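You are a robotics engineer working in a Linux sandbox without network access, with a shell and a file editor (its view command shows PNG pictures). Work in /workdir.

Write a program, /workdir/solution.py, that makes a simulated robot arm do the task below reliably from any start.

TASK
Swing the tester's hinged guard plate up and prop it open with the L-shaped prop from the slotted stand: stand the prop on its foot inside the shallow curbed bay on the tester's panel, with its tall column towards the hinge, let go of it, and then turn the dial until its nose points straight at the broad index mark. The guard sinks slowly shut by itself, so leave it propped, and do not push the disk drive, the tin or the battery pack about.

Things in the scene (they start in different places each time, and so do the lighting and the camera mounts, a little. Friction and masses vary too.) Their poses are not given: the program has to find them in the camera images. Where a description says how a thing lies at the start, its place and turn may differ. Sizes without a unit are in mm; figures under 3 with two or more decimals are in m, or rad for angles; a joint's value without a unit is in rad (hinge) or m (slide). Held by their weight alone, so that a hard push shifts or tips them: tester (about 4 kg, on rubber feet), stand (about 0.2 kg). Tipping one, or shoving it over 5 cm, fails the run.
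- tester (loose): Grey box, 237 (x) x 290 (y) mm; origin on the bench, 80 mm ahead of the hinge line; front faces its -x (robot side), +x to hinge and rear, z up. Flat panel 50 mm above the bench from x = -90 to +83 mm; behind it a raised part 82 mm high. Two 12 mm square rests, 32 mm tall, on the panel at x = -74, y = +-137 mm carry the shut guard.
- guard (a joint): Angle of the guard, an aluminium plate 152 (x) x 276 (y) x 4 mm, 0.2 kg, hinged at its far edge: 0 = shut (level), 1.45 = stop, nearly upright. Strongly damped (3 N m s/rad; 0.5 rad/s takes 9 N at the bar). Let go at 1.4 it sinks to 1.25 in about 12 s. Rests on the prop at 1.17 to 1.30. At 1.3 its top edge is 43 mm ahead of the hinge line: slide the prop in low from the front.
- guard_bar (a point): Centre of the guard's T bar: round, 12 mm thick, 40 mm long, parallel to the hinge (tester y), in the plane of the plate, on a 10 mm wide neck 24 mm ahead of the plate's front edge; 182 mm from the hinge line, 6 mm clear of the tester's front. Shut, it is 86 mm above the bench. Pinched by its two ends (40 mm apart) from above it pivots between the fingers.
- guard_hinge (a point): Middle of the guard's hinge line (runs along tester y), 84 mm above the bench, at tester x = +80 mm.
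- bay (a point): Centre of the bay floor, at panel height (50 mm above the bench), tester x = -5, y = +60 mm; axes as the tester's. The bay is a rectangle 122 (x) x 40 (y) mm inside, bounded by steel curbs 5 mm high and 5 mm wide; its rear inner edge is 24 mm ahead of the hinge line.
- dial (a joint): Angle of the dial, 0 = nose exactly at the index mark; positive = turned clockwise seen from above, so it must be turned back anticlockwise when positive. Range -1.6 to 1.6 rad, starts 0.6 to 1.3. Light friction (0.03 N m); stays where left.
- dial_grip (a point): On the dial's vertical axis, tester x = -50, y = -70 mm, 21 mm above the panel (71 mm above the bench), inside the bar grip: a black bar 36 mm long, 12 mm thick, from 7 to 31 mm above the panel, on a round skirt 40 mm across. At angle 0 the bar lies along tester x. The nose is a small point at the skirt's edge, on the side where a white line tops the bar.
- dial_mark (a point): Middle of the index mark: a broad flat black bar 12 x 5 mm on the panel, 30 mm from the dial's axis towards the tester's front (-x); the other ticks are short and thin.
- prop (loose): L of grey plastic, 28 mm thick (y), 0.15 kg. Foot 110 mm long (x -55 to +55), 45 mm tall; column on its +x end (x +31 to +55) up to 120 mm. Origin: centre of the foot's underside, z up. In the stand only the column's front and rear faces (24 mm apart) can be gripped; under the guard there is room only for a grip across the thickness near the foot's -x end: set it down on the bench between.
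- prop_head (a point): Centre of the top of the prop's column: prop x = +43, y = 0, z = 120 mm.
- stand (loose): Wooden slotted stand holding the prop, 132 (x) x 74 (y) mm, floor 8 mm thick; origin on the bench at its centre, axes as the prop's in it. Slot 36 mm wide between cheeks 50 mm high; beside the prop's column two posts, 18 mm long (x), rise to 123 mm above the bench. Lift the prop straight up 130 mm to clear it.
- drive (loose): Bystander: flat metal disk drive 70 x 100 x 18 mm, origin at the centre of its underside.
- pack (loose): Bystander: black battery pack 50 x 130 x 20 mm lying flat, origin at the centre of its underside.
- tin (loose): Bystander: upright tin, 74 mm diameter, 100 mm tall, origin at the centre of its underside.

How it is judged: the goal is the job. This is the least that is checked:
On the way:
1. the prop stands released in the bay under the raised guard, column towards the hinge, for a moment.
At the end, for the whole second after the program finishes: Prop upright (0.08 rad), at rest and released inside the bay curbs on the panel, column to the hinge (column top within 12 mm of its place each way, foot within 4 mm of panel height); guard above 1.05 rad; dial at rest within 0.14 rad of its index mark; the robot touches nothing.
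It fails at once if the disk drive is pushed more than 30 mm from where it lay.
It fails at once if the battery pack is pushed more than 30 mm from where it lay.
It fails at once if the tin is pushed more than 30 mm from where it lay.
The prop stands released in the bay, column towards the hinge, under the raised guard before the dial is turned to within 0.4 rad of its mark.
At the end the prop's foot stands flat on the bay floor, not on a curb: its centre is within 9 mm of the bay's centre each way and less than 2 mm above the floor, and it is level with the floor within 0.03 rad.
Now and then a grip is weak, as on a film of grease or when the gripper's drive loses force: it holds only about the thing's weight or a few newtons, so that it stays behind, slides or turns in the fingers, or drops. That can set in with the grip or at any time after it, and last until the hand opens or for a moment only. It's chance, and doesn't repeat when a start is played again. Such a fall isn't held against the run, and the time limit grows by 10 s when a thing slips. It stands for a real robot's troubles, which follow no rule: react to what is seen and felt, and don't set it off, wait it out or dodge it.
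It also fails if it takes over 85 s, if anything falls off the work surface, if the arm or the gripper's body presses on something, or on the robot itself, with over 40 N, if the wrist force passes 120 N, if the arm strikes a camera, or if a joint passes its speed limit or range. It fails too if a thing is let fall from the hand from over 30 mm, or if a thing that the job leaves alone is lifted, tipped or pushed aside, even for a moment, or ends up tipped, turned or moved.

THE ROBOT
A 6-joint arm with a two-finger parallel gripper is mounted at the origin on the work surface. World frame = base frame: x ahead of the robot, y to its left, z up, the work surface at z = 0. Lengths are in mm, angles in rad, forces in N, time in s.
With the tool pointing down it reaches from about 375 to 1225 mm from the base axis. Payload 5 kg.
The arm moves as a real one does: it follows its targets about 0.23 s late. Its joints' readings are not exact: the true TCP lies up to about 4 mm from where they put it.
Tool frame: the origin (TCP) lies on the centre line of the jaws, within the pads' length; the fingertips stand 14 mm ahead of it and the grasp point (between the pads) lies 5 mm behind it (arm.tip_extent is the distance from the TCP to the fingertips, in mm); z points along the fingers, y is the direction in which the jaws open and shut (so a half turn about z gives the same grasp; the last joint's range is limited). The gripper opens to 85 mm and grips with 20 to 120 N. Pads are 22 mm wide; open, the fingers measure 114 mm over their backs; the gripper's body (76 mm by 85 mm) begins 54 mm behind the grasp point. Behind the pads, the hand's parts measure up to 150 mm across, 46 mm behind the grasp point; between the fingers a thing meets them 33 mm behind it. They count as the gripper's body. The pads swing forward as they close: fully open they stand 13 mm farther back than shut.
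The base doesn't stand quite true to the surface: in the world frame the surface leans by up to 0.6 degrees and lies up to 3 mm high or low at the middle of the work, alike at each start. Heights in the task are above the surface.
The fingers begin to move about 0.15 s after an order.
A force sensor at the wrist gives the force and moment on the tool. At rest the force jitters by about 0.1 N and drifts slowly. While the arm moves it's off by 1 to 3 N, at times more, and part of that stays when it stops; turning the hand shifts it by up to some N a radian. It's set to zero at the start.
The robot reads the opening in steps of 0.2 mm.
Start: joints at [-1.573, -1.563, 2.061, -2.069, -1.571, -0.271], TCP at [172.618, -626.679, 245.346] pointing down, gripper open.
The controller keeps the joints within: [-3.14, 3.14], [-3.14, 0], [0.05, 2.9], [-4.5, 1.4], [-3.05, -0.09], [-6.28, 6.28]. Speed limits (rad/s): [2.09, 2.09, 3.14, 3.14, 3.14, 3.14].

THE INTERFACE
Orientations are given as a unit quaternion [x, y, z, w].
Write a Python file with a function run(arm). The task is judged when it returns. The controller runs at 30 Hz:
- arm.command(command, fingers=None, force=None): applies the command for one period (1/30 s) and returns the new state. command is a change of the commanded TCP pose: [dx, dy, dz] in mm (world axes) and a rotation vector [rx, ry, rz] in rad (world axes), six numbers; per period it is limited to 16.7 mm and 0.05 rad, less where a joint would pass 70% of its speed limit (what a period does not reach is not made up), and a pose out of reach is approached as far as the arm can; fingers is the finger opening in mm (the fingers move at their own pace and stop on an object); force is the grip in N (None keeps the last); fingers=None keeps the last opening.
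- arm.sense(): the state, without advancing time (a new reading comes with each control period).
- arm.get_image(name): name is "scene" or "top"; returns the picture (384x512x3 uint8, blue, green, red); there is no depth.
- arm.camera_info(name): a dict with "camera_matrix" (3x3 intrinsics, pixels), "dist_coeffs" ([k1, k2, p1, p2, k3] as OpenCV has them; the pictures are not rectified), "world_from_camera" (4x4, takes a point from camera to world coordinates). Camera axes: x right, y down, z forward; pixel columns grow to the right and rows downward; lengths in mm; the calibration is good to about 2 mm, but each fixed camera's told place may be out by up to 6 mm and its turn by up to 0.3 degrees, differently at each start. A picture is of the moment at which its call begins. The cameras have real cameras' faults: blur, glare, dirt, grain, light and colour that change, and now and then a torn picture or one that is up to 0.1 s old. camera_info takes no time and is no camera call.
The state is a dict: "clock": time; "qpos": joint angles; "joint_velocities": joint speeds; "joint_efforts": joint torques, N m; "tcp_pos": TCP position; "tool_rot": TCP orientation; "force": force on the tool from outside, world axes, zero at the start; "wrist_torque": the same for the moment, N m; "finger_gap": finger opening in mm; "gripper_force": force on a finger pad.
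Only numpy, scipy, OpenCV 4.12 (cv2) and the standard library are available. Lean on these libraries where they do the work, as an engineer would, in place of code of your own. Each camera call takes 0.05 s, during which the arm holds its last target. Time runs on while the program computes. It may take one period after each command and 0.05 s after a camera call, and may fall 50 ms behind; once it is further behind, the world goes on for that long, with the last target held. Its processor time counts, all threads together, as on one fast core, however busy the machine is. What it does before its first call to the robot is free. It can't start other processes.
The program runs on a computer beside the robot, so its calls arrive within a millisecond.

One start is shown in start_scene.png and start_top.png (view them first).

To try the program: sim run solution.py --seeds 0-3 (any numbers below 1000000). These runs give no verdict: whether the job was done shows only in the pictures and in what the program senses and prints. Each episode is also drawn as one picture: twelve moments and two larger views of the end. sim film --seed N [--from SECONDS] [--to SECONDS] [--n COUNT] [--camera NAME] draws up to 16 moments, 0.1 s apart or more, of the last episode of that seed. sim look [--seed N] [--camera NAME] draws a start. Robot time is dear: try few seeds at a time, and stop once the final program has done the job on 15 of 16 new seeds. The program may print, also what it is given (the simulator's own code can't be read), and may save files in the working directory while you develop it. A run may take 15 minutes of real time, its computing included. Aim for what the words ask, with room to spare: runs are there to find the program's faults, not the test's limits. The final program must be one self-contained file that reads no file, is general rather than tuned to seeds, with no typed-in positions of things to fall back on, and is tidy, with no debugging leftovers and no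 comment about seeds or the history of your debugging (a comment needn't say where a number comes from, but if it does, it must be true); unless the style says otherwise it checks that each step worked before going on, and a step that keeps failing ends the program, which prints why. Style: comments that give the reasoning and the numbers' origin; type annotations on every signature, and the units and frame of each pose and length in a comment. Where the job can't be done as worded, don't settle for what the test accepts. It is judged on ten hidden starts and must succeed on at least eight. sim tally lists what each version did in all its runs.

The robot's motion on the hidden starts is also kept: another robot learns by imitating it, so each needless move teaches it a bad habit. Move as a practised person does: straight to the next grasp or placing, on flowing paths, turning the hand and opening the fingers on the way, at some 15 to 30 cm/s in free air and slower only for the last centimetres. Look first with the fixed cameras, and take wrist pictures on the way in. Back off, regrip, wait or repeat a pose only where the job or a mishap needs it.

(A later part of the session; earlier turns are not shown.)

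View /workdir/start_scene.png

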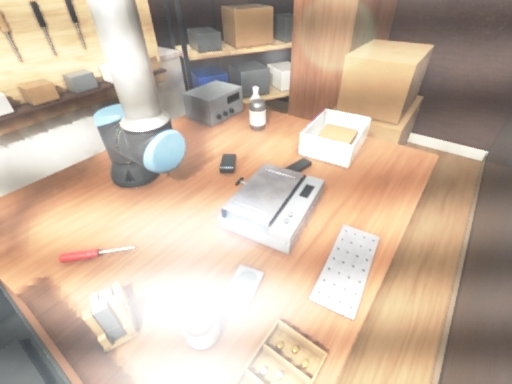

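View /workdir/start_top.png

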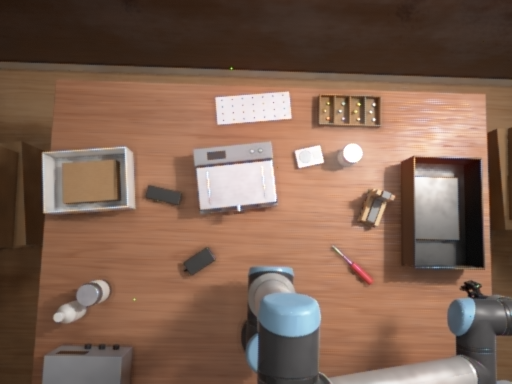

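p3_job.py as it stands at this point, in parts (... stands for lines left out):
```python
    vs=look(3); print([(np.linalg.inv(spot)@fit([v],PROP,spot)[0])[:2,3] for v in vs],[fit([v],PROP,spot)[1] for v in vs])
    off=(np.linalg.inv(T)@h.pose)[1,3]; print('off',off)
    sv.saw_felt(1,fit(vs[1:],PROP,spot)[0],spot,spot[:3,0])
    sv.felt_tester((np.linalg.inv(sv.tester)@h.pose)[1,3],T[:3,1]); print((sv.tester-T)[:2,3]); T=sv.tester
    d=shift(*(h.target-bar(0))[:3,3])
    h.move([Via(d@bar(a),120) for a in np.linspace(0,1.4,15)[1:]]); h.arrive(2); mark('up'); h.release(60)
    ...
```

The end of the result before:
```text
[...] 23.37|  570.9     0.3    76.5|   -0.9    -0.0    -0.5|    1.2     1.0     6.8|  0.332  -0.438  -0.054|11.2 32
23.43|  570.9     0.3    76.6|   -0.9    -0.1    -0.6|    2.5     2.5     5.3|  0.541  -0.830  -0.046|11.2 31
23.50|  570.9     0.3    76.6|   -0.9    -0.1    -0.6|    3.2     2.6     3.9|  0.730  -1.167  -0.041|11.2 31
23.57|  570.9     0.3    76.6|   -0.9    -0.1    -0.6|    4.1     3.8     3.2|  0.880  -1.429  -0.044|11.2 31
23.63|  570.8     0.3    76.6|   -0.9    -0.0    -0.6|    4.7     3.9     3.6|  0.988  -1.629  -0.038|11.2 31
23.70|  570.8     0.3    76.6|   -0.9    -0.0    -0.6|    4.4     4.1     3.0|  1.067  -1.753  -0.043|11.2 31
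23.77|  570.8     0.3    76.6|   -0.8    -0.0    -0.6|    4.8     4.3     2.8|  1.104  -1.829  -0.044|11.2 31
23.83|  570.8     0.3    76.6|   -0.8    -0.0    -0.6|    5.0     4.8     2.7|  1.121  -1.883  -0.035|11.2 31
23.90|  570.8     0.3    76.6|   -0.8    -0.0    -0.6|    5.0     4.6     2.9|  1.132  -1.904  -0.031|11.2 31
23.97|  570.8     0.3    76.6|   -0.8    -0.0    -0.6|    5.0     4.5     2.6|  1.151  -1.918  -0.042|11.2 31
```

```bash
cd /workdir; cat > z.py <<'E'
from tv import *
d=pickle.load(open('data/run3.pkl','rb')); ims=d['ims']; O=[]
T=shift(618,71)@turn(z=.04)
for k in (-12,-6):
  for c,pt,w in((0,(0,0,50),55),(1,(0,0,90),70),(1,(-50,-70,70),20)):
    v=View(d['info'][c],[i[2] for i in ims[k:][3*c:3*c+3]],d['info'][c]['world_from_camera'])
    x,y=v.project(apply(T,pt)).astype(int)
    O.append(cv2.resize(v.image[y-w:y+w,x-w:x+w],(600,600),interpolation=cv2.INTER_CUBIC))
cv2.imwrite('z.png',np.clip(np.vstack([np.hstack(O[:3]),np.hstack(O[3:])]),0,255).astype(np.uint8))
def fk(q):
    T=np.eye(4)
    for t,dd,a,al in zip(q,(180.7,0,0,174.15,119.85,116.55),(0,-612.7,-571.55,0,0,0),(np.pi/2,0,0,np.pi/2,-np.pi/2,0)): T=T@turn(z=t)@shift(a,0,dd)@turn(x=al)
    return turn(z=np.pi)@T
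for s in d['log'][::150]:
    P=shift(*s['tcp_pos']);P[:3,:3]=Rotation.from_quat(s['tool_rot']).as_matrix()
    e=np.linalg.inv(fk(s['qpos']))@P; print(s['qpos'].round(2),e[:3,3].round(1),turn_between(np.eye(4),e).round(3))
E
python3 z.py
```

View /workdir/z.png

```text
[-1.57 -1.56  2.06 -2.07 -1.57 -0.27] [1.000e-01 4.000e-01 1.585e+02] [ 0.     0.    -1.571]
[-0.65 -1.77  2.27 -2.08 -1.57  0.83] [4.000e-01 1.000e-01 1.585e+02] [ 0.    -0.    -1.571]
[-0.21 -1.6   2.42 -2.39 -1.57 -0.25] [1.000e-01 3.000e-01 1.584e+02] [ 0.     0.    -1.571]
[-0.72 -1.58  2.63 -2.61 -1.57 -0.76] [  0.    0.2 158.3] [-0.     0.    -1.571]
[-0.3  -1.54  2.32 -2.35 -1.57  0.57] [3.000e-01 1.000e-01 1.584e+02] [ 0.    -0.    -1.571]
```

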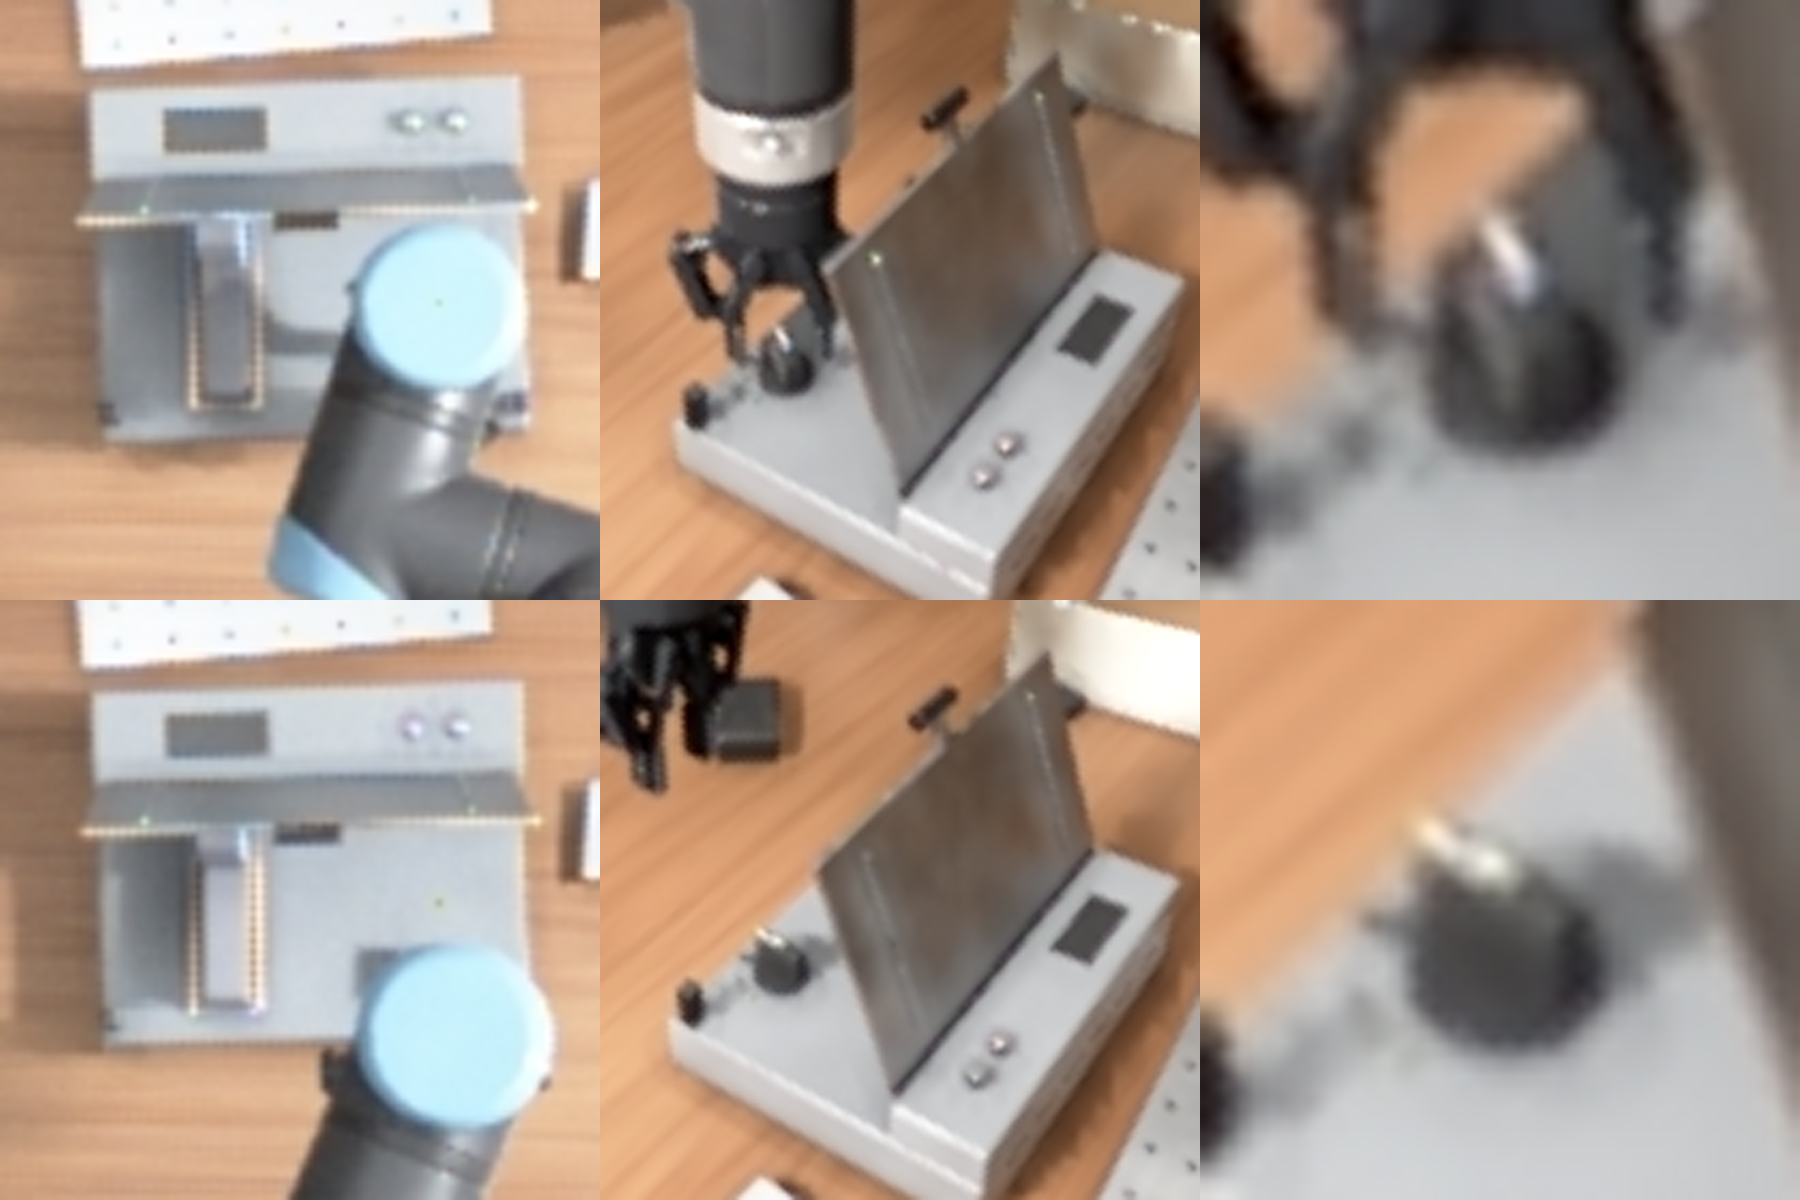

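```bash
cd /workdir; cat > tq.py <<'E'
import pickle,sys,numpy as np
L=pickle.load(open('data/run3.pkl','rb'))['log']
t=np.array([s['clock'] for s in L]);p=np.array([s['tcp_pos'] for s in L]);T=np.array([s['wrist_torque'] for s in L])
i=np.flatnonzero((t>16.8)&(t<19.3))
for nm,a in(('back',(p[i]-2*p[i-1]+p[i-2])*900),('centre',(p[i+1]-2*p[i]+p[i-1])*900)):
  for k,j in((0,1),(1,0)):
    c=np.polyfit(a[:,j],T[i,k],1);print(nm,k,c,np.std(T[i,k]-np.polyval(c,a[:,j])))
E
python3 tq.py
python3 - <<'E'
s=open('p1_vision.py').read()
s=s.replace('''    """A step cannot be done; the message says why."""
''','''    """A step cannot be done; the message says why."""


class Mishap(Exception):
    """A step went wrong in a way that a fresh look and another try may mend."""
''')
a=s.index('SHUT_GUARD_BOXES =');b=s.index('\nPROP = Model')
s=s[:a]+'''GUARD_BOXES = [(-78, 75, -138, 138, 82, 86, METAL), (-96, -78, -5, 5, 82, 86, METAL),
               (-107, -97, -20, 20, 83, 89, BLACK)]  # shut, in the tester's frame
'''+s[b:]
s=s.replace('SHUT_TESTER = Model(BODY_BOXES + SHUT_GUARD_BOXES, 9.0)\n','''GUARD = Model(GUARD_BOXES, 9.0)
SHUT_TESTER = Model(BODY_BOXES + GUARD_BOXES, 9.0)

# Places on the tester, mm in its frame.
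PANEL = 50.0
HINGE = shift(80, 0, 84)
BAR = (-102, 0, 86)  # with the guard shut
BAY = shift(-5, 60, PANEL)
DIAL = shift(-50, -70, 71)

# The ways the prop can rest on a level surface, as poses that put its centre of
# mass (prop x = 11.5, z = 38.5 mm, from its two boxes) over the origin.
PROP_CENTRE = (11.5, 0, 38.5)
UPRIGHT = shift(-11.5)
RESTS = [UPRIGHT, shift(-38.5, 0, 55) @ turn(y=np.pi / 2),
         shift(-11.5, 38.5, 14) @ turn(x=np.pi / 2), shift(-11.5, -38.5, 14) @ turn(x=-np.pi / 2)]


def swung(angle: float) -> Array:
    """Takes the shut guard to this angle (rad), in the tester's frame."""
    return HINGE @ turn(y=angle) @ np.linalg.inv(HINGE)
''')
s=s.replace('''           yaws: Array, count: int) -> list[Array]:
    """The likeliest rough poses of a thing that rests somewhere on the grid.''','''           yaws: Array, count: int, allowed: Array | bool = True) -> list[Array]:
    """The likeliest rough poses of a thing that rests on an allowed cell of the grid.''')
s=s.replace('''        for _ in range(2):
            _, best''','''        total *= allowed
        for _ in range(2):
            _, best''')
open('p1_vision.py','w').write(s)

s=open('p2_motion.py').read()
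s=s.replace('90.0, 18.0','90.0, 12.0').replace('TIP = 14.0  # mm from the TCP to the fingertips\n','''# Measured on this arm: its sideways stiffness, the point about which the wrist
# sensor gives moments, and the moment that the hand's own inertia adds to them.
STIFFNESS = 22.0  # N/mm
SENSOR = (0, 0, -275)  # mm, tool frame
INERTIA = 2.4e-4  # N m per mm/s^2 of level acceleration
KNOCK = 14.0  # N; well above what the sensor is off by while the arm moves
''')
s=s[:s.index('class Hand:')]+'''class Hand:
    """The arm and its gripper, driven by absolute TCP poses."""

    def __init__(self, arm: Any) -> None:
        self.arm = arm
        self.states = deque([arm.sense()], maxlen=12)  # the last 0.4 s
        self.target = self.pose  # the commanded TCP pose

    def recent(self, key: str) -> Array:
        """One of the readings over the last periods, oldest first."""
        return np.array([state[key] for state in self.states])

    @property
    def pose(self) -> Array:
        """The measured TCP pose."""
        pose = shift(*self.states[-1]["tcp_pos"])
        pose[:3, :3] = Rotation.from_quat(self.states[-1]["tool_rot"]).as_matrix()
        return pose

    @property
    def force(self) -> Array:
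        """Force on the tool, N, world axes."""
        return np.array(self.states[-1]["force"])

    @property
    def gap(self) -> float:
        """Finger opening, mm."""
        return float(self.states[-1]["finger_gap"])

    def holds(self, width: float) -> bool:
        """Whether the pads lie flat on a thing this wide (mm); they give about 0.8 mm."""
        return abs(self.gap - (width - 0.8)) < 2.5

    def knocked(self) -> bool:
        """Whether the hand, or what it carries, has run into something."""
        return bool(np.linalg.norm(self.force) > KNOCK)

    def landed(self) -> bool:
        """Whether something has just begun to push the tool upwards."""
        upward = self.recent("force")[:, 2]
        return bool(upward[-1] - np.median(upward) > 4.5) or self.knocked()

    def steady_moment(self) -> Array:
        """Moment on the downward tool (N m, world axes) over 0.13 s, without its inertia."""
        times, places = self.recent("clock")[-6:], self.recent("tcp_pos")[-6:]
        velocity = np.diff(places, axis=0) / np.diff(times)[:, None]
        acceleration = (velocity[-1] - velocity[0]) / (times[-1] - times[1])
        return self.recent("wrist_torque")[-4:].mean(0) - INERTIA * np.cross((0, 0, 1), acceleration)

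    def contact_point(self, height: float) -> Array:
        """Where (mm, world) the force that came on just now acts, given its height (mm)."""
        force, moment = (values[-2:].mean(0) - values[:5].mean(0)
                         for values in (self.recent("force"), 1000 * self.recent("wrist_torque")))
        sensor = apply(self.pose, SENSOR)
        drop, upward = height - sensor[2], max(force[2], 1.0)
        return sensor + ((drop * force[0] - moment[1]) / upward,
                         (drop * force[1] + moment[0]) / upward, drop)

    def nearest(self, grasp: Array) -> Array:
        """This TCP pose or its half-turned twin: the nearer, unless that winds up the last joint."""
        def cost(pose: Array) -> float:
            spin = turn_between(self.target, pose)
            wound = abs(self.states[-1]["qpos"][5] - spin[2])
            return float(np.linalg.norm(spin)) + 10 * max(0.0, wound - 3.0)

        return min(grasp, grasp @ turn(z=np.pi), key=cost)

    def step(self, pose: Array | None = None, fingers: float | None = None,
             grip: float | None = None) -> None:
        """One period towards a TCP pose, finger opening (mm) and grip (N); None keeps each."""
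        pose = self.target if pose is None else pose
        change = np.r_[(pose - self.target)[:3, 3], turn_between(self.target, pose)]
        self.states.append(self.arm.command(change, fingers=fingers, force=grip))
        self.target = pose

    def move(self, vias: Sequence[Via], fingers: float | None = None,
             until: Callable[[], bool] = lambda: False) -> bool:
        """Follow a path, setting the opening (mm) on the way; True if `until` cut it short."""
        for pose in trajectory(self.target, vias):
            self.step(pose, fingers)
            if until():
                return True
        return False

    def wait(self, seconds: float, until: Callable[[], bool] = lambda: False) -> bool:
        """Hold the target; True if `until` came true in time."""
        for _ in range(round(seconds / PERIOD)):
            if until():
                return True
            self.step()
        return until()

    def halt(self) -> None:
        """Take the target, which runs 0.23 s ahead, back to where the arm is."""
        here = self.pose
        back = np.r_[(here - self.target)[:3, 3], turn_between(self.target, here)]
        count = int(max(np.linalg.norm(back[:3]) / 12, np.linalg.norm(back[3:]) / 0.04)) + 1
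        for _ in range(count):
            self.step(nudge(self.target, back / count))

    def reach(self, vias: Sequence[Via], opening: float) -> None:
        """Bring the empty hand to a grasp, opening it (mm) on the way."""
        goal = vias[-1].pose

        def there() -> bool:
            """The last 5 mm are made up before the fingers start to move."""
            return bool(np.linalg.norm((self.pose - goal)[:3, 3]) < 5.0)

        self.move(vias, opening, self.knocked)
        self.wait(0.6, lambda: there() or self.knocked())
        if self.knocked() or not there():
            self.halt()
            raise Mishap("the hand was stopped on its way to a grasp")

    def close(self, grip: float) -> None:
        """Close with this grip (N) until the fingers stop on something or meet."""
        self.step(fingers=0.0, grip=grip)
        self.wait(0.8, lambda: np.ptp(self.recent("finger_gap")[-3:]) < 0.3
                  and self.states[-1]["gripper_force"] > 1.0)

    def pinch(self, width: float, grip: float) -> None:
        """Close (N) on a fixed thing this wide (mm), centring on it instead of shoving it.

        The fingers go at 75 mm/s, half their own pace, and the hand gives way
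        along the jaws' axis by as much as the first finger's push bends the arm.
        """
        rest, axis, opening = self.force, self.target[:3, 1], self.gap
        for _ in range(60):
            push = float((self.force - rest) @ axis)
            slack = (self.pose - self.target)[:3, 3] @ axis + push / STIFFNESS
            opening = opening - 75 * PERIOD if opening > width - 3 else 0.0
            self.step(shift(*axis * slack * (abs(push) > 2.5)) @ self.target, opening,
                      20.0 if opening else grip)
            if not opening and np.ptp(self.recent("finger_gap")[-4:]) < 0.3 and abs(push) < 6:
                return

    def release(self, opening: float) -> None:
        """Open to this width (mm), waiting only until the pads are clear."""
        clear = min(opening - 1, self.gap + 6)
        self.step(fingers=opening)
        if not self.wait(1.5, lambda: self.gap >= clear):
            raise StepFailed("the fingers do not open")
'''
open('p2_motion.py','w').write(s)
s=open('p1_vision.py').read().replace('from collections.abc','from collections import deque\nfrom collections.abc');open('p1_vision.py','w').write(s)
E
cat > p3_job.py <<'E'


# ---------------------------------------------------------- room to work in

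# The arm's readings match a UR10e's published Denavit-Hartenberg table, given
# here as (d, a, alpha) for the first five joints, with rough boxes for the links.
LINKS = [(180.7, 0, np.pi / 2, Model([(-90, 90, -180, 100, -90, 240, GREY)], 99)),
         (0, -612.7, 0, Model([(-60, 612, -65, 65, 110, 240, GREY)], 99)),
         (0, -571.55, 0, Model([(-55, 571, -52, 52, -25, 95, GREY),
                                (-52, 52, -52, 52, 0, 174, GREY)], 99)),
         (174.15, 0, np.pi / 2, Model([(-52, 52, -52, 52, -65, 120, GREY)], 99)),
         (119.85, 0, -np.pi / 2, Model([(-50, 50, -50, 50, -65, 230, GREY)], 99))]
OPENING = 55.0  # mm; leaves over 13 mm on either side of the prop
# Balls (x, y, z, radius; mm) that fill the hand at that opening (tool frame) and the prop (its own).
HAND_BALLS = np.array([(0, side * y, z, r) for side in (-1, 1)
                       for y, z, r in ((33, 3, 11), (38, -22, 14), (48, -58, 22))]
                      + [(0, 0, -95, 45), (0, 0, -150, 48), (0, 0, -210, 50), (0, 0, -275, 65)])
PROP_BALLS = np.array([(x, 0, 15, 14) for x in (-43, -21, 0, 21, 43)]
                      + [(-43, 0, 31, 14), (43, 0, 45, 11), (43, 0, 75, 11), (43, 0, 108, 11)])


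def arm_shape(joints: Vector) -> list[Placed]:
    """The arm's links at these joint angles (rad), as things that block a camera's view."""
    pose, links = turn(z=np.pi), []
    for angle, (d, a, alpha, model) in zip(joints, LINKS):
        pose = pose @ turn(z=angle) @ shift(a, 0, d) @ turn(x=alpha)
        links.append((model, pose))
    return links


def reachable(tools: Array) -> Array:
    """Which of these TCP poses (n x 4 x 4) leave the wrist clear of the base and the bench."""
    along = tools[:, :3, 2]
    wrist = tools[:, :3, 3] - 275 * along
    radius = np.maximum(np.hypot(wrist[:, 0], wrist[:, 1]), 175)
    pan = np.arctan2(wrist[:, 1], wrist[:, 0]) - np.arcsin(174.15 / radius)
    ahead = np.stack([np.cos(pan), np.sin(pan), 0 * pan], 1)
    link = np.cross(along, np.cross((0, 0, 1), ahead))
    bend = np.linalg.norm(link, axis=1)  # the sine of the fifth joint's angle
    forearm_end = wrist - 119.85 * link / (bend[:, None] + 1e-9)
    out = (forearm_end * ahead).sum(1)  # 212 mm at the stated inner reach of 375 mm
    return (out > 212) & (out < 950) & (bend > 0.35) & (forearm_end[:, 2] > 170)


class Room:
    """How much room there is above each place on the bench."""

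    def __init__(self, grid: Array, heights: Array) -> None:
        """heights: top of whatever stands on each grid cell, mm above the bench."""
        self.origin = grid[0, 0, :2]
        self.levels = np.unique(heights)
        self.distances = np.array([
            CELL * np.minimum(cv2.distanceTransform(np.uint8(heights <= level), cv2.DIST_L2, 3), 99)
            for level in self.levels])

    def around(self, balls: Array, poses: Array) -> Array:
        """Least sideways clearance (mm) of a set of balls at each of these poses (n x 4 x 4)."""
        centres = balls[:, :3] @ poses[:, :3, :3].transpose(0, 2, 1) + poses[:, None, :3, 3]
        cells = np.rint((centres[..., :2] - self.origin) / CELL).astype(int)
        cells = np.clip(cells, 0, np.array(self.distances.shape[1:]) - 1)
        level = np.searchsorted(self.levels[1:], centres[..., 2] - balls[:, 3] + 0.5)
        return (self.distances[level, cells[..., 0], cells[..., 1]] - balls[:, 3]).min(1)

    def for_hand(self, tools: Array) -> Array:
        """Clearance (mm) of the open hand at these TCP poses; far below 0 where out of reach."""
        return np.where(reachable(tools), self.around(HAND_BALLS, tools), -99.0)


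# ---------------------------------------------------- what is known of the scene

CAMERAS = ("top", "scene")
SINK_RATE = 0.053  # rad/s at angle 0, falling with the cosine: 1.4 to 1.25 in 12 s
SURE = 0.27  # edge score; true fits mostly reach 0.3 to 0.6, chance ones about 0.2


def best(fits: Sequence[tuple[Array, float]]) -> tuple[Array, float]:
    """The (pose, score) with the highest score."""
    return max(fits, key=lambda entry: entry[1])


class Scene:
    """Finds the things and keeps track of them."""

    def __init__(self, arm: Any) -> None:
        self.arm = arm
        self.infos = [arm.camera_info(name) for name in CAMERAS]
        self.survey = Survey([info["world_from_camera"] for info in self.infos])
        self.grid = bench_grid((580, 0), (370, 620))  # the bench ahead of the robot
        self.guard = (0.0, 0.0)  # its last known angle (rad), and when that was (s)
        self.look()
        self._find_tester()
        self.stand = self._find_stand()
        self.prop = self.stand @ shift(z=STAND_FLOOR)
        self.clutter = self._find_clutter()

    @property
    def tester(self) -> Array:
        """The tester's pose."""
        return self.survey.tester

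    @property
    def views(self) -> list[View]:
        """The latest pictures, with the cameras' poses as now corrected."""
        for view, pose in zip(self._views, self.survey.cameras):
            view.pose = pose
        return self._views

    def look(self) -> None:
        """Take three pictures with each camera, which lasts 0.3 s."""
        frames = [[self.arm.get_image(name) for name in CAMERAS] for _ in range(3)]
        self._views = [View(*parts) for parts in zip(self.infos, zip(*frames), self.survey.cameras)]
        self.robot = arm_shape(self.arm.sense()["qpos"])

    def _find_tester(self) -> None:
        """Place the tester, whose front faces the robot, and match the cameras on it."""
        rough = search(self.views, SHUT_TESTER, np.eye(4), self.grid, np.arange(-0.9, 0.9, 0.06), 4)
        pose, _ = best([fit(self.views, SHUT_TESTER, guess) for guess in rough])
        fits = [fit([view], SHUT_TESTER, fit([view], SHUT_TESTER, pose)[0]) for view in self.views]
        if best(fits)[1] < SURE:
            raise StepFailed("the tester is not to be seen")
        yaw = np.average([yaw_of(seen) for seen, _ in fits], weights=[s ** 2 for _, s in fits])
        self.survey.tester = shift(*best(fits)[0][:3, 3]) @ turn(z=yaw)
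        for camera, (seen, quality) in enumerate(fits):
            if quality > 0.12:
                self.survey.saw_tester(camera, seen, 0.8 if quality > SURE else 3.0)

    def _find_stand(self) -> Array:
        """Pose of the stand with the prop in it."""
        rough = search(self.views, LOADED_STAND, np.eye(4), self.grid, np.arange(-np.pi, np.pi, 0.13),
                       10, ~self._under(self.tester, -120, 177, -175, 175))
        pose, _ = best([fit(self.views, LOADED_STAND, guess) for guess in rough])
        fits = [fit([view], LOADED_STAND, pose) for view in self.views]
        if best(fits)[1] < 0.22:
            raise StepFailed("the stand with the prop is not to be seen")
        if min(quality for _, quality in fits) > 0.22:
            self.survey.saw_twice(fits[0][0], fits[1][0])
        return fit(self.views, LOADED_STAND, pose)[0]

    def _find_clutter(self) -> Array:
        """Height (mm) to allow on each grid cell for all the other things."""
        known = [(SHUT_TESTER, self.tester), (LOADED_STAND, self.stand)]
        taken = ~np.any([bare_bench(view, self.grid, known) for view in self.views], axis=0)
        taken &= ~self._under(self.tester, -112, 155, -152, 152)
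        taken &= ~self._under(self.stand, -70, 70, -41, 41)
        taken = ndimage.binary_opening(taken, np.ones((2, 2)))
        # Heights are not seen: whatever is as broad as the tin counts as tall.
        core = ndimage.distance_transform_edt(taken) * CELL > 32
        broad = taken & (ndimage.distance_transform_edt(~core) * CELL < 45)
        return np.where(broad, 125.0, 35.0 * taken)

    def _under(self, pose: Array, x0: float, x1: float, y0: float, y1: float) -> Array:
        """The grid cells inside a rectangle given in mm in the pose's frame."""
        x, y, _ = np.moveaxis(apply(np.linalg.inv(pose), self.grid), -1, 0)
        return (x >= x0) & (x <= x1) & (y >= y0) & (y <= y1)

    def room(self, guard_angle: float) -> Room:
        """The room left by everything but the prop, with the guard at this angle (rad)."""
        x, _, z = apply(swung(guard_angle), BAR)
        heights = self.clutter
        for pose, *outline, top in ((self.tester, -90, 147, -145, 145, PANEL),
                                    (self.tester, -80, -68, -145, -131, 90),
                                    (self.tester, -80, -68, 131, 145, 90),
                                    (self.tester, -68, -32, -88, -52, 90),
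                                    (self.tester, 80, 147, -145, 145, 90),
                                    (self.tester, x, 88, -140, 140, z + 6),
                                    (self.stand, -66, 66, -37, 37, PANEL),
                                    (self.stand, 34, 52, -33, 33, 125)):
            heights = np.maximum(heights, top * self._under(pose, *outline))
        return Room(self.grid, heights)

    def guard_angle(self, later: float = 0.0) -> float:
        """The angle (rad) that the sinking guard is expected at, `later` seconds from now."""
        angle, since = self.guard
        fallen = SINK_RATE * (self.arm.sense()["clock"] + later - since)
        return max(0.0, float(np.arctan(np.sinh(np.arcsinh(np.tan(angle)) - fallen))))

    def note_guard(self, angle: float) -> None:
        """The guard is at this angle (rad) now."""
        self.guard = (angle, self.arm.sense()["clock"])

    def measure_guard(self, within: float) -> None:
        """Read the guard's angle off the pictures, this near (rad) the expected one."""
        expected = self.guard_angle()
        angles = np.arange(max(0.0, expected - within), min(1.46, expected + within), 0.015)
        scores = [score(self.views, GUARD, self.tester @ swung(a), self.robot[2:]) for a in angles]
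        if max(scores) > 0.2:
            self.note_guard(float(angles[np.argmax(scores)]))

    def check_tester(self) -> None:
        """Follow the tester if it has moved by clearly more than a fit's scatter."""
        others = [(GUARD, self.tester @ swung(self.guard_angle())), *self.robot]
        pose, quality = fit(self.views, BODY, self.tester, others)
        moved = np.linalg.norm(((pose - self.tester) @ BAY)[:3, 3])
        if quality > SURE and (moved > 3.0 or abs(turn_between(self.tester, pose)[2]) > 0.02):
            self.survey.tester = pose

    def blockers(self) -> list[Placed]:
        """What may hide the prop."""
        return [(BODY, self.tester), (GUARD, self.tester @ swung(self.guard_angle())),
                (STAND, self.stand), *self.robot]

    def calibrate_on_prop(self) -> None:
        """Check that the prop stands where it was put, and correct the cameras by it.

        The jaws centred it lengthwise, so along that axis the arm knows its place.
        """
        fits = [fit([view], PROP, self.prop, self.blockers()) for view in self.views]
        if best(fits)[1] < 0.22:
            raise Mishap("the prop is not seen standing where it was put")
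        for camera in range(len(CAMERAS)):
            seen, quality = fit([self.views[camera]], PROP, fits[camera][0], self.blockers())
            shown = len(visible_edges(self.views[camera], PROP, seen, self.blockers())[0])
            whole = len(visible_edges(self.views[camera], PROP, seen, ())[0])
            if quality > SURE and shown > 0.7 * whole and abs(turn_between(seen, self.prop)[2]) < 0.08:
                self.survey.saw_felt(camera, seen, self.prop, self.prop[:3, 0])

    def _greyness(self, pose: Array) -> float:
        """Share of the prop's body that shows grey rather than wood colour, were it at this pose."""
        points, grey = apply(pose, PROP_BALLS[:, :3]), [False]
        for view in self.views:
            seen = ~np.any([m.hides(p, points, view.eye) for m, p in self.blockers()], axis=0)
            here, bench = (np.log(sample(view.image, view.project(where)) + 8) @ (-1, 0, 1)
                           for where in (points[None], self.grid[::8, ::8]))
            grey.extend(here[0, seen] < 0.6 * np.median(bench))
        return float(np.mean(grey))

    def find_prop(self, near: Vector) -> float:
        """Find the prop, however it rests, round a place (mm, world); gives the fit's score."""
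        loaded, quality = fit(self.views, LOADED_STAND, self.stand, self.robot)
        slotted = loaded @ shift(z=STAND_FLOOR)
        others = self.blockers()
        fits = [(slotted, score(self.views, PROP, slotted, others) + 0.1 * (quality > SURE))]
        close = np.abs(self.grid - near)[..., :2].max(-1) < 220
        window = np.ix_(close.any(1), close.any(0))
        raised = self._under(self.tester, -90, 80, -145, 145) | self._under(self.stand, -66, 66, -37, 37)
        bench = ~raised & (self.clutter < 100) & ~self._under(self.tester, 0, 147, -145, 145)
        for height, allowed in ((0.0, bench[window]), (PANEL, raised[window])):
            for rest in RESTS if allowed.any() else ():
                rough = search(self.views, PROP, rest, self.grid[window] + (0, 0, height),
                               np.arange(-np.pi, np.pi, 0.13), 4, allowed)
                fits += [fit(self.views, PROP, guess, others) for guess in rough]
        self.prop, quality = best([(pose, s * self._greyness(pose)) for pose, s in fits])
        self.stand = loaded if self.prop is slotted else self.stand
        return quality


# ------------------------------------------------------- planning the prop's moves

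DOWN = turn(x=np.pi)  # tool pointing down, with its jaws along y


@dataclass
class Grasp:
    """A way to hold the prop: the TCP's pose in the prop's frame, and the width held (mm)."""
    tool: Array
    width: float


# 25 mm below the column's top, which leaves 13 mm to the palm.
COLUMN = Grasp(shift(43, 0, 95) @ turn(z=np.pi / 2) @ DOWN, 24.0)
# 20 mm from the toe: in the bay the upright hand then clears the column and the guard.
TOE = Grasp(shift(-35, 0, 24) @ DOWN, 28.0)


def rest_of(prop: Array) -> Array:
    """The one of RESTS that this pose of the prop is in."""
    return max(RESTS, key=lambda rest: rest[2, :3] @ prop[2, :3])


def fallen_grasp(rest: Array, lean: float) -> Grasp:
    """Grasp of a fallen prop, leaning (rad) so that a quarter turn about the jaws rights it."""
    if rest is RESTS[1]:  # on the column's back, toe in the air
        return Grasp(shift(-35, 0, 24) @ turn(y=lean - np.pi / 2) @ DOWN, TOE.width)
    up = rest[2, 1]  # on a side; 7 mm above its middle the fingertips clear the bench
    return Grasp(shift(43, 7 * up, 82) @ turn(x=up * (lean - np.pi / 2)) @ turn(z=np.pi / 2) @ DOWN,
                 COLUMN.width)


def toe_room(scene: Scene, room: Room, props: Array) -> Array:
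    """Clearance (mm) for taking the prop to the bay from each of these poses (n x 4 x 4)."""
    tools = props @ TOE.tool
    # From in front of this line the way to the bay passes ahead of the open guard.
    ahead = apply(np.linalg.inv(scene.tester), tools[:, :3, 3])[:, 0] < -65
    # The hand at the T bar, 150 mm across, must miss the column too.
    from_bar = np.linalg.norm((props @ COLUMN.tool)[:, :3, 3] - apply(scene.tester, BAR), axis=1)
    return np.where(ahead, np.minimum(room.for_hand(tools), from_bar - 95), -99.0)


def plan_move(scene: Scene) -> tuple[Grasp, Array]:
    """How to hold the prop, and the pose on the bench to take it to.

    It is stood upright where its toe can be gripped. A fallen prop with no room
    for the leaning hand is first laid, as it lies, where there is room.
    """
    room, rest = scene.room(scene.guard_angle(5.0)), rest_of(scene.prop)
    if rest is UPRIGHT:
        options = [(COLUMN, UPRIGHT), (TOE, UPRIGHT)]
    else:
        options = [(fallen_grasp(rest, lean), UPRIGHT) for lean in (0.75, 0.55)]
        options.append((fallen_grasp(rest, 0.0), rest))
        if rest is not RESTS[1]:  # across the foot's height
            options += [(Grasp(shift(x, 5 * rest[2, 1], 22.5) @ turn(x=rest[2, 1] * np.pi / 2), 45.0), rest)
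                        for x in (0, -35)]
    in_stand = np.allclose(scene.prop, scene.stand @ shift(z=STAND_FLOOR))
    bar, places = apply(scene.tester, BAR), scene.grid[::3, ::3][scene.clutter[::3, ::3] == 0]
    places = places[np.linalg.norm(places - bar, axis=1) < 450]
    # The hand goes once from the prop to the place, and three times between there and the tester.
    travel = np.linalg.norm(places - scene.prop[:3, 3], axis=1) + 3 * np.linalg.norm(places - bar, axis=1)
    for grasp, goal_rest in options:
        start = scene.prop @ grasp.tool
        if not in_stand and room.for_hand(start[None])[0] < 3:
            continue
        # Parallel to the tester if possible: that is how it goes into the bay.
        for yaw in sorted(np.arange(-7, 9) * np.pi / 8, key=abs):
            goals = np.tile(turn(z=yaw_of(scene.tester) + yaw) @ goal_rest, (len(places), 1, 1))
            goals[:, :3, 3] += places
            spin = turn_between(scene.prop, goals[0])
            if np.linalg.norm(spin) > 2.8:
                continue
            tools = goals @ grasp.tool
            halfway = np.tile(turn(*spin / 2) @ start, (len(places), 1, 1))
            halfway[:, :3, 3] = (tools[:, :3, 3] + start[:3, 3]) / 2 + (0, 0, LIFT)
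            after = (toe_room(scene, room, goals) if goal_rest is UPRIGHT
                     else room.for_hand(goals @ fallen_grasp(rest, 0.75).tool))
            spare = np.min([room.around(PROP_BALLS, goals), room.for_hand(tools),
                            room.for_hand(halfway), after], axis=0)
            if spare.max() > 14:
                # Up to 45 mm, each mm of clearance is worth 8 mm of travel.
                cost = np.where(spare > 14, travel - 8 * np.minimum(spare, 45), np.inf)
                return grasp, goals[np.argmin(cost)]
    raise StepFailed("there is no room to grip the prop as it lies, or none to set it down")


# --------------------------------------------------------------------- the job

LIFT = 140.0  # mm; the stand asks for 130, and the tin is 100 tall
GUARD_OPEN = 1.40  # rad; 0.05 short of the stop
GUARD_CLEAR = 1.30  # rad; the prop's column passes under the guard from here up
BAR_WIDTH, DIAL_WIDTH = 40.0, 12.0  # mm between the pads
TRIES = 4


def above(pose: Array, height: float) -> Array:
    """The pose raised to at least this world z (mm)."""
    return shift(z=max(0.0, height - pose[2, 3])) @ pose


class Job:
    """The steps of the task, each with its checks."""

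    def __init__(self, arm: Any) -> None:
        self.scene = Scene(arm)
        self.hand = Hand(arm)
        self.way_out: list[Via] = []  # how the hand leaves what it last let go of
        self.put_back: Array | None = None  # while the prop is held: a TCP pose that sets it on the bench
        self.prop_centred = False  # whether the jaws have just fixed the prop's place lengthwise

    def do(self) -> None:
        """Prop the guard, starting again from a fresh look after a mishap; then set the dial."""
        for tries_left in reversed(range(TRIES + 1)):
            try:
                self.bring_prop_to_bench()
                if self.scene.guard_angle(6.0) < GUARD_CLEAR:  # seating takes under 6 s
                    self.raise_guard()
                self.seat_prop()
                break
            except Mishap as mishap:
                if not tries_left:
                    raise
                print(f"Trying again: {mishap}")
                self.recover()
        self.turn_dial()

    def go_to(self, grasp: Array, opening: float, hover: float) -> None:
        """Leave the last thing and come down on a TCP pose from world z = hover (mm), in one sweep."""
        vias = [*self.way_out, Via(above(grasp, hover)), Via(shift(z=20) @ grasp), Via(grasp, NEAR)]
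        if min(-grasp[2, 2], -self.hand.target[2, 2]) < 0.95:
            # Leaning swings the wrist round the base, which would reach the joints' speed limits.
            vias = [Via(via.pose, min(via.speed, LEANING), via.blend) for via in vias]
        self.way_out = []
        self.hand.reach(vias, opening)

    def let_go(self, opening: float, clear: float) -> None:
        """Open (mm); the next move will begin by rising to world z = clear (mm)."""
        self.hand.release(opening)
        self.put_back = None
        self.way_out = [Via(above(self.hand.target, clear), FAST, 20)]

    def carry(self, vias: Sequence[Via], width: float, askew: Callable[[], bool] = lambda: False) -> float:
        """Carry the prop (held across width, mm) along a path and on down until it lands.

        Gives how far above the path's end it landed (mm).
        """
        hand, start, goal = self.hand, self.hand.target, vias[-1].pose

        def under_way() -> bool:
            """The grip's own press on the support is over 6 mm from the start."""
            return bool(np.linalg.norm((hand.pose - start)[:3, 3]) > 6)

        def landing() -> bool:
            return bool(np.linalg.norm((hand.pose - goal)[:3, 3]) < 15) and hand.landed()

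        def trouble() -> str:
            if not hand.holds(width):
                return "the prop slipped from the fingers"
            if landing() or not under_way():
                return ""
            if hand.knocked():
                return "the prop met something on its way"
            return "the prop turned in the fingers" if askew() else ""

        stopped = hand.move([*vias, Via(shift(z=-10) @ goal, FEEL)],
                            until=lambda: landing() or bool(trouble()))
        reason = trouble() if stopped else "the prop did not land where it should"
        height = float((hand.pose - goal)[2, 3])
        hand.halt()
        if reason:
            raise Mishap(reason)
        return height

    def bring_prop_to_bench(self) -> None:
        """Get the prop standing on the bench with room at its toe, from wherever it is."""
        scene, hand = self.scene, self.hand
        for _ in range(TRIES):
            if (rest_of(scene.prop) is UPRIGHT and scene.prop[2, 3] < 4
                    and toe_room(scene, scene.room(GUARD_CLEAR), scene.prop[None])[0] > 5):
                return
            on_tester = np.abs(apply(np.linalg.inv(scene.tester) @ scene.prop, PROP_CENTRE))[:2] < (90, 145)
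            if on_tester.all() and scene.guard_angle(5.0) < GUARD_CLEAR:
                self.raise_guard()
            grasp, goal = plan_move(scene)
            start = hand.nearest(scene.prop @ grasp.tool)
            end = goal @ np.linalg.inv(scene.prop) @ start
            opening = max(OPENING, grasp.width + 20)
            self.go_to(start, opening, max(start[2, 3] + 75, 160))
            hand.close(80.0)
            if not hand.holds(grasp.width):
                raise Mishap("the fingers missed the prop")
            self.put_back = end
            speed = CARRY if min(-start[2, 2], -end[2, 2]) > 0.95 else LEANING
            height = self.carry([Via(shift(z=LIFT + 10) @ start, CARRY, 25), Via(shift(z=LIFT) @ end, speed, 50),
                                 Via(shift(z=20) @ end, speed), Via(shift(z=3) @ end, NEAR, 1), Via(end, FEEL)],
                                grasp.width)
            self.let_go(opening, 155)
            scene.prop, self.prop_centred = goal, grasp is COLUMN
            if height > 6 or grasp is not COLUMN:
                self.locate_prop(goal[:3, 3])

    def bar_grasp(self, angle: float) -> Array:
        """TCP pose that pinches the T bar at this guard angle (rad).

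        The bar sits near the fingertips, so that the plate can swing under them.
        """
        return self.hand.nearest(self.scene.tester @ shift(*apply(swung(angle), BAR)) @ DOWN)

    def raise_guard(self) -> None:
        """Pinch the T bar, swing the guard open and let go."""
        scene, hand = self.scene, self.hand
        for _ in range(TRIES):
            grasp = self.bar_grasp(scene.guard_angle(2.0))
            if self.way_out and scene.guard_angle() > 0.2:
                self.way_out[-1].pose = above(self.way_out[-1].pose, grasp[2, 3] + 40)
            self.go_to(grasp, 68.0, grasp[2, 3] + 60)
            if self.prop_centred:
                self.prop_centred = False
                scene.look()
                scene.calibrate_on_prop()
            angle = scene.guard_angle(0.5)
            hand.move([Via(self.bar_grasp(angle), NEAR)])
            hand.pinch(BAR_WIDTH, 30.0)
            if hand.holds(BAR_WIDTH):
                across = scene.tester[:3, 1]
                scene.survey.felt_tester(across @ (hand.target - scene.tester)[:3, 3], across)
                if self.swing(angle):
                    hand.release(OPENING + 5)
                    # The bar leaves the open jaws sideways, so the hand need not rise.
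                    self.way_out = [Via(shift(*scene.tester[:3, 0] * -75) @ hand.target, FAST, 40)]
                    return
            print("Trying again: the guard's bar slipped")
            hand.release(68.0)
            scene.look()
            scene.measure_guard(0.4)
            scene.check_tester()
        raise StepFailed("the guard's bar keeps slipping from the fingers")

    def swing(self, start: float) -> bool:
        """Take the pinched bar from this angle (rad) to the open one; False if the grip fails."""
        scene, hand = self.scene, self.hand
        offset = shift(*(hand.target - self.bar_grasp(start))[:3, 3])
        hinge = (offset @ scene.tester @ HINGE)[:3, 3]
        # 120 mm/s is 0.66 rad/s, or 12 N against the damper: too little to shift the tester.
        arc = [Via(offset @ self.bar_grasp(a), 120.0) for a in np.linspace(start, GUARD_OPEN, 15)[1:]]
        give = np.zeros(3)  # mm, world; how far the hand has yielded to forces across the arc
        for pose in [*trajectory(hand.target, arc), *[arc[-1].pose] * 4]:
            hand.step(shift(*give) @ pose)
            spoke = (hand.pose[:3, 3] - hinge) @ scene.tester[:3, :3]
            angle = float(np.arctan2(spoke[2], -spoke[0]))
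            scene.note_guard(angle)
            tangent = scene.tester[:3, :3] @ (np.sin(angle), 0, np.cos(angle))
            strain = hand.force - (hand.force @ tangent) * tangent
            if not hand.holds(BAR_WIDTH) or (angle > start + 0.05 and np.linalg.norm(hand.force) > 32):
                hand.halt()
                return False
            give += 3.0 * PERIOD * strain / STIFFNESS  # 3/s is stable with the arm's 0.23 s lag
        return True

    def seat_prop(self) -> None:
        """Take the prop by its toe and stand it on the floor of the bay."""
        scene, hand = self.scene, self.hand
        start = hand.nearest(scene.prop @ TOE.tool)
        self.go_to(start, OPENING, 135)
        hand.step(fingers=0.0, grip=100.0)
        hand.wait(0.1)
        empty = hand.steady_moment()
        scene.look()  # while the fingers close
        hand.close(100.0)
        if not hand.holds(TOE.width):
            raise Mishap("the fingers missed the prop's toe")
        scene.measure_guard(0.15)
        if scene.guard_angle(3.0) < GUARD_CLEAR - 0.02:
            raise Mishap("the guard hangs too low for the prop")
        hand.step()
        scene.check_tester()
        self.put_back = start
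        held = np.linalg.inv(scene.prop) @ start

        def askew() -> bool:
            """Held level, the prop's weight gives 0.07 N m about the jaws; hanging or dragging, none."""
            across = (hand.pose @ np.linalg.inv(held))[:3, 1]
            return hand.pose[2, 3] > start[2, 3] + 20 and (hand.steady_moment() - empty) @ across < 0.02

        def over_bay(x: float, z: float) -> Array:
            """TCP pose with the prop this far (mm, tester axes) from its aim."""
            return aim @ shift(x, 0, z) @ held

        # It crosses the panel 20 mm above the dial and 25 mm short of its place,
        # and goes in under the guard as it comes down.
        aim = scene.tester @ BAY
        height = self.carry([Via(shift(z=112) @ start, CARRY, 25), Via(over_bay(-25, 52), CARRY, 25),
                             Via(over_bay(0, 18), NEAR, 8), Via(over_bay(0, 6), NEAR, 1),
                             Via(over_bay(0, 0), FEEL)], TOE.width, askew)
        for _ in range(TRIES):
            if height < 3.5:  # the curbs are 5 mm high
                self.let_go(48.0, 125)
                return
            if height > 9:
                break
            # It stands on a curb, and the moment tells on which: step away from that one.
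            hand.wait(0.07)
            x, y, _ = apply(np.linalg.inv(aim), hand.contact_point(PANEL + 5))
            aim = aim @ shift(-4 * np.sign(x) * (abs(x) > 42), -4 * np.sign(y) * (abs(y) > 8))
            hand.move([Via(shift(z=4) @ hand.target, NEAR), Via(over_bay(0, 11), NEAR)])
            hand.wait(0.3)
            height = self.carry([Via(over_bay(0, 0), FEEL)], TOE.width)
        raise Mishap("the prop does not reach the floor of the bay")

    def turn_dial(self) -> None:
        """Turn the dial's bar into line with the tester's x axis, where the index mark is.

        The dial turns so lightly that the closing jaws square it to themselves,
        so with the pads flat on the bar its angle is the hand's.
        """
        hand = self.hand
        angle = 0.95  # the middle of its start range: at most 0.35 rad for the jaws to take up
        for _ in range(TRIES):
            # 5 mm above the grip point the fingertips clear the skirt by 5 mm.
            grasp = hand.nearest(self.scene.tester @ DIAL @ shift(z=5) @ turn(z=-angle) @ DOWN)
            self.go_to(grasp, 42.0, 125 if self.way_out else 0)
            hand.pinch(DIAL_WIDTH, 25.0)
            hand.move([Via(nudge(hand.target, (0, 0, 0, 0, 0, angle)))])
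            hand.wait(0.6, lambda: np.linalg.norm(turn_between(hand.pose, hand.target)) < 0.015)
            # A bar that lags by 0.04 rad wedges the 22 mm pads 1 mm further apart.
            angle = (hand.gap - (DIAL_WIDTH - 0.8)) / 25
            hand.release(42.0)
            if abs(angle) < 0.05:
                hand.move([Via(shift(z=55) @ hand.target)])
                hand.wait(0.2)
                return
            print("Trying again: the dial did not follow the fingers")
            angle = float(np.clip(angle, 0.0, 0.95))
        raise StepFailed("the dial does not follow the fingers")

    def recover(self) -> None:
        """Set down whatever is still held, and find out how things lie."""
        hand = self.hand
        hand.wait(0.3)  # for the fingers to shut, if they are empty
        if self.put_back is not None and hand.gap > 15:
            # However the prop hangs, it reaches at most 135 mm below the TCP.
            vias = []
            if np.linalg.norm((hand.target - self.put_back)[:2, 3]) > 25:
                vias = [Via(above(hand.target, 225), NEAR, 20), Via(above(self.put_back, 225), LEANING, 20)]
                hand.move(vias)
            hand.move([Via(shift(z=-3) @ self.put_back, 40.0)], until=lambda: hand.force[2] > 5 or hand.gap < 15)
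            hand.halt()
        place = hand.pose[:3, 3]
        self.let_go(min(85.0, max(OPENING, hand.gap + 15)), 160)
        self.locate_prop(place)

    def locate_prop(self, near: Vector) -> None:
        """Find the prop near a place (mm, world), taking the arm out of the picture if need be."""
        scene, hand = self.scene, self.hand
        self.prop_centred = False
        hand.move(self.way_out)
        self.way_out = []
        for side in (None, -1, 1):
            if side:
                bearing = np.arctan2(near[1], near[0]) + side * 0.75
                aside = hand.nearest(turn(z=bearing) @ shift(480, 0, 330) @ DOWN)
                hand.move([Via(above(hand.target, 300), LEANING), Via(aside, CARRY)])
            scene.look()
            scene.measure_guard(0.2)
            scene.check_tester()
            if scene.find_prop(near) > (0.22 if side else 0.3):
                return
        raise StepFailed("the prop is not to be seen resting anywhere near")


def run(arm: Any) -> None:
    """Do the task; a step that keeps failing ends the program, which says why."""
    try:
        Job(arm).do()
    except (StepFailed, Mishap) as reason:
        print(f"Stopped: {reason}")
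E
sed -i 's/^FAST, CARRY, NEAR, FEEL = 300.0, 250.0, /FAST, CARRY, LEANING, NEAR, FEEL = 300.0, 250.0, 160.0, /' p2_motion.py
cat > hooks.py <<'E'

_D={}
def _f(p): return f'({p[0,3]:.1f},{p[1,3]:.1f},{p[2,3]:.1f} yaw{yaw_of(p):.3f} up{p[2,:3].round(1)})'
def _wrap(c,n,msg):
    o=getattr(c,n)
    def w(s,*a,**k):
        _D['in']=n; r=o(s,*a,**k); print(f"{_D['arm'].sense()['clock']:.1f}",n,msg(s,a,r)); _D['n_'+n]=_D.get('n_'+n,0)+1; return r
    setattr(c,n,w)
_wrap(Job,'carry',lambda s,a,r:f'h={r:.1f} at {s.hand.pose[:2,3].round()}')
_wrap(Survey,'saw_felt',lambda s,a,r:f'cam{a[0]} {(np.linalg.inv(a[2])@a[1])[:2,3].round(1)}')
_wrap(Survey,'felt_tester',lambda s,a,r:f'{a[0]:.1f}')
_wrap(Scene,'measure_guard',lambda s,a,r:f'{s.guard[0]:.2f}')
_wrap(Scene,'find_prop',lambda s,a,r:f'{r:.2f} {_f(s.prop)}')
_ct=Scene.check_tester
def _c(s):
    t=s.tester; _ct(s)
    if t is not s.tester: print('TESTER MOVED',_f(np.linalg.inv(t)@s.tester))
Scene.check_tester=_c
_ji=Job.__init__
def _i(s,arm): _D['arm']=arm; _D['job']=s; _ji(s,arm)
Job.__init__=_i
_r0=run
def run(arm):
    try: _r0(arm)
    finally:
        j=_D.pop('job'); _D.pop('arm')
        if hasattr(j,'scene'):
            j.scene.look(); _D.update(tester=j.scene.tester,cams=j.scene.survey.cameras,stand=j.scene.stand,clutter=j.scene.clutter,guard=j.scene.guard)
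E
bash go.sh 0-3
```

```text
back 0 [-0.00025965  0.00638431] 0.014843502425998998
back 1 [0.00025283 0.09233355] 0.008743758292649308
centre 0 [-0.00026405  0.00647067] 0.00554718154958056
centre 1 [0.00025797 0.09247432] 0.00559708166989084
seed 0: ran (38.93 s, 1.77 s of it while the program computed)
  peaks: {'wrist_N': 58.6, 'joint_speed': 0.4}
    7.1 carry h=0.7 at [457. -64.]
    10.2 saw_felt cam0 [2.8 1.1]
    10.2 saw_felt cam1 [-1.3 -0.4]
    11.0 felt_tester 1.3
    16.4 measure_guard 1.30
    Trying again: the guard hangs too low for the prop
    18.0 measure_guard 1.28
    18.6 find_prop 0.28 (555.6,29.2,55.0 yaw2.895 up[-1.  0.  0.])
    21.3 measure_guard 1.22
    21.8 find_prop 0.33 (415.2,-52.4,0.0 yaw-0.228 up[0. 0. 1.])
    25.6 felt_tester -0.2
    29.2 measure_guard 1.35
    32.2 carry h=1.9 at [540. 231.]
seed 1: ran (35.55 s, 1.78 s of it while the program computed)
  peaks: {'wrist_N': 36.63, 'joint_speed': 0.45}
    Trying again: the prop slipped from the fingers
    5.5 measure_guard 0.01
    6.0 find_prop 0.27 (445.4,-527.2,0.0 yaw0.091 up[0. 0. 1.])
    9.2 measure_guard 0.00
    9.7 find_prop 0.37 (486.5,-399.3,8.0 yaw-0.011 up[0. 0. 1.])
    15.9 carry h=1.1 at [517. -61.]
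    19.0 saw_felt cam0 [-0.4 -2.1]
    19.0 saw_felt cam1 [ 0.8 -2.3]
    19.7 felt_tester -1.4
    25.1 measure_guard 1.33
    27.9 carry h=2.0 at [532. 210.]
seed 2: stopped at 66.57 s: the force at the wrist passed 120 N (66.57 s, 4.72 s of it while the program computed)
  peaks: {'wrist_N': 128.44, 'joint_speed': 0.31}
    7.3 carry h=1.4 at [470.  45.]
    10.3 saw_felt cam1 [ 0.8 -3.2]
    11.1 felt_tester 0.8
    16.4 measure_guard 1.32
    Trying again: the guard hangs too low for the prop
    18.0 measure_guard 1.30
    18.5 find_prop 0.25 (443.9,79.0,0.0 yaw-0.823 up[0. 0. 1.])
    21.2 measure_guard 1.27
    21.8 find_prop 0.38 (427.1,54.4,0.0 yaw-0.226 up[0. 0. 1.])
    25.3 felt_tester -0.7
    28.8 measure_guard 1.32
    Trying again: the guard hangs too low for the prop
    30.4 measure_guard 1.31
    30.9 find_prop 0.24 (557.4,87.1,64.0 yaw2.922 up[0. 1. 0.])
    33.6 measure_guard 1.27
    34.2 find_prop 0.38 (427.0,54.6,0.0 yaw-0.233 up[0. 0. 1.])
    37.6 felt_tester -0.3
    41.1 measure_guard 1.31
    Trying again: the guard hangs too low for the prop
    42.7 measure_guard 1.30
    43.2 find_prop 0.26 (445.7,77.0,0.0 yaw-0.822 up[0. 0. 1.])
    45.9 measure_guard 1.24
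    46.4 find_prop 0.38 (427.9,54.4,0.0 yaw-0.238 up[0. 0. 1.])
    49.9 felt_tester -0.1
    53.4 measure_guard 1.31
    Trying again: the guard hangs too low for the prop
    55.0 measure_guard 1.30
    55.5 find_prop 0.26 (446.0,77.0,0.0 yaw-0.825 up[0. 0. 1.])
    58.2 measure_guard 1.25
    58.7 find_prop 0.39 (428.2,54.4,0.0 yaw-0.240 up[0. 0. 1.])
    62.3 felt_tester -0.0
    65.8 measure_guard 1.34
    Stopped: the prop turned in the fingers
seed 3: ran (46.41 s, 1.27 s of it while the program computed)
  peaks: {'wrist_N': 32.39, 'joint_speed': 0.4}
    6.7 carry h=1.0 at [ 542. -139.]
    9.8 saw_felt cam0 [-1.8 -3.1]
    9.8 saw_felt cam1 [ 1.1 -3.3]
    10.6 felt_tester 1.4
    15.9 measure_guard 1.33
    Trying again: the prop turned in the fingers
    27.1 measure_guard 1.14
    27.7 find_prop 0.35 (495.9,-142.5,0.0 yaw0.039 up[0. 0. 1.])
    30.3 felt_tester -0.4
    Trying again: the guard's bar slipped
    31.3 measure_guard 1.13
    33.2 felt_tester 0.0
    36.8 measure_guard 1.33
    39.7 carry h=1.9 at [577. 132.]
seed 0 drawn, picture: /workdir/pics/film_21_0.png
seed 1 drawn, picture: /workdir/pics/film_21_1.png
seed 2 drawn, picture: /workdir/pics/film_21_2.png
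seed 3 drawn, picture: /workdir/pics/film_21_3.png
4 run
```

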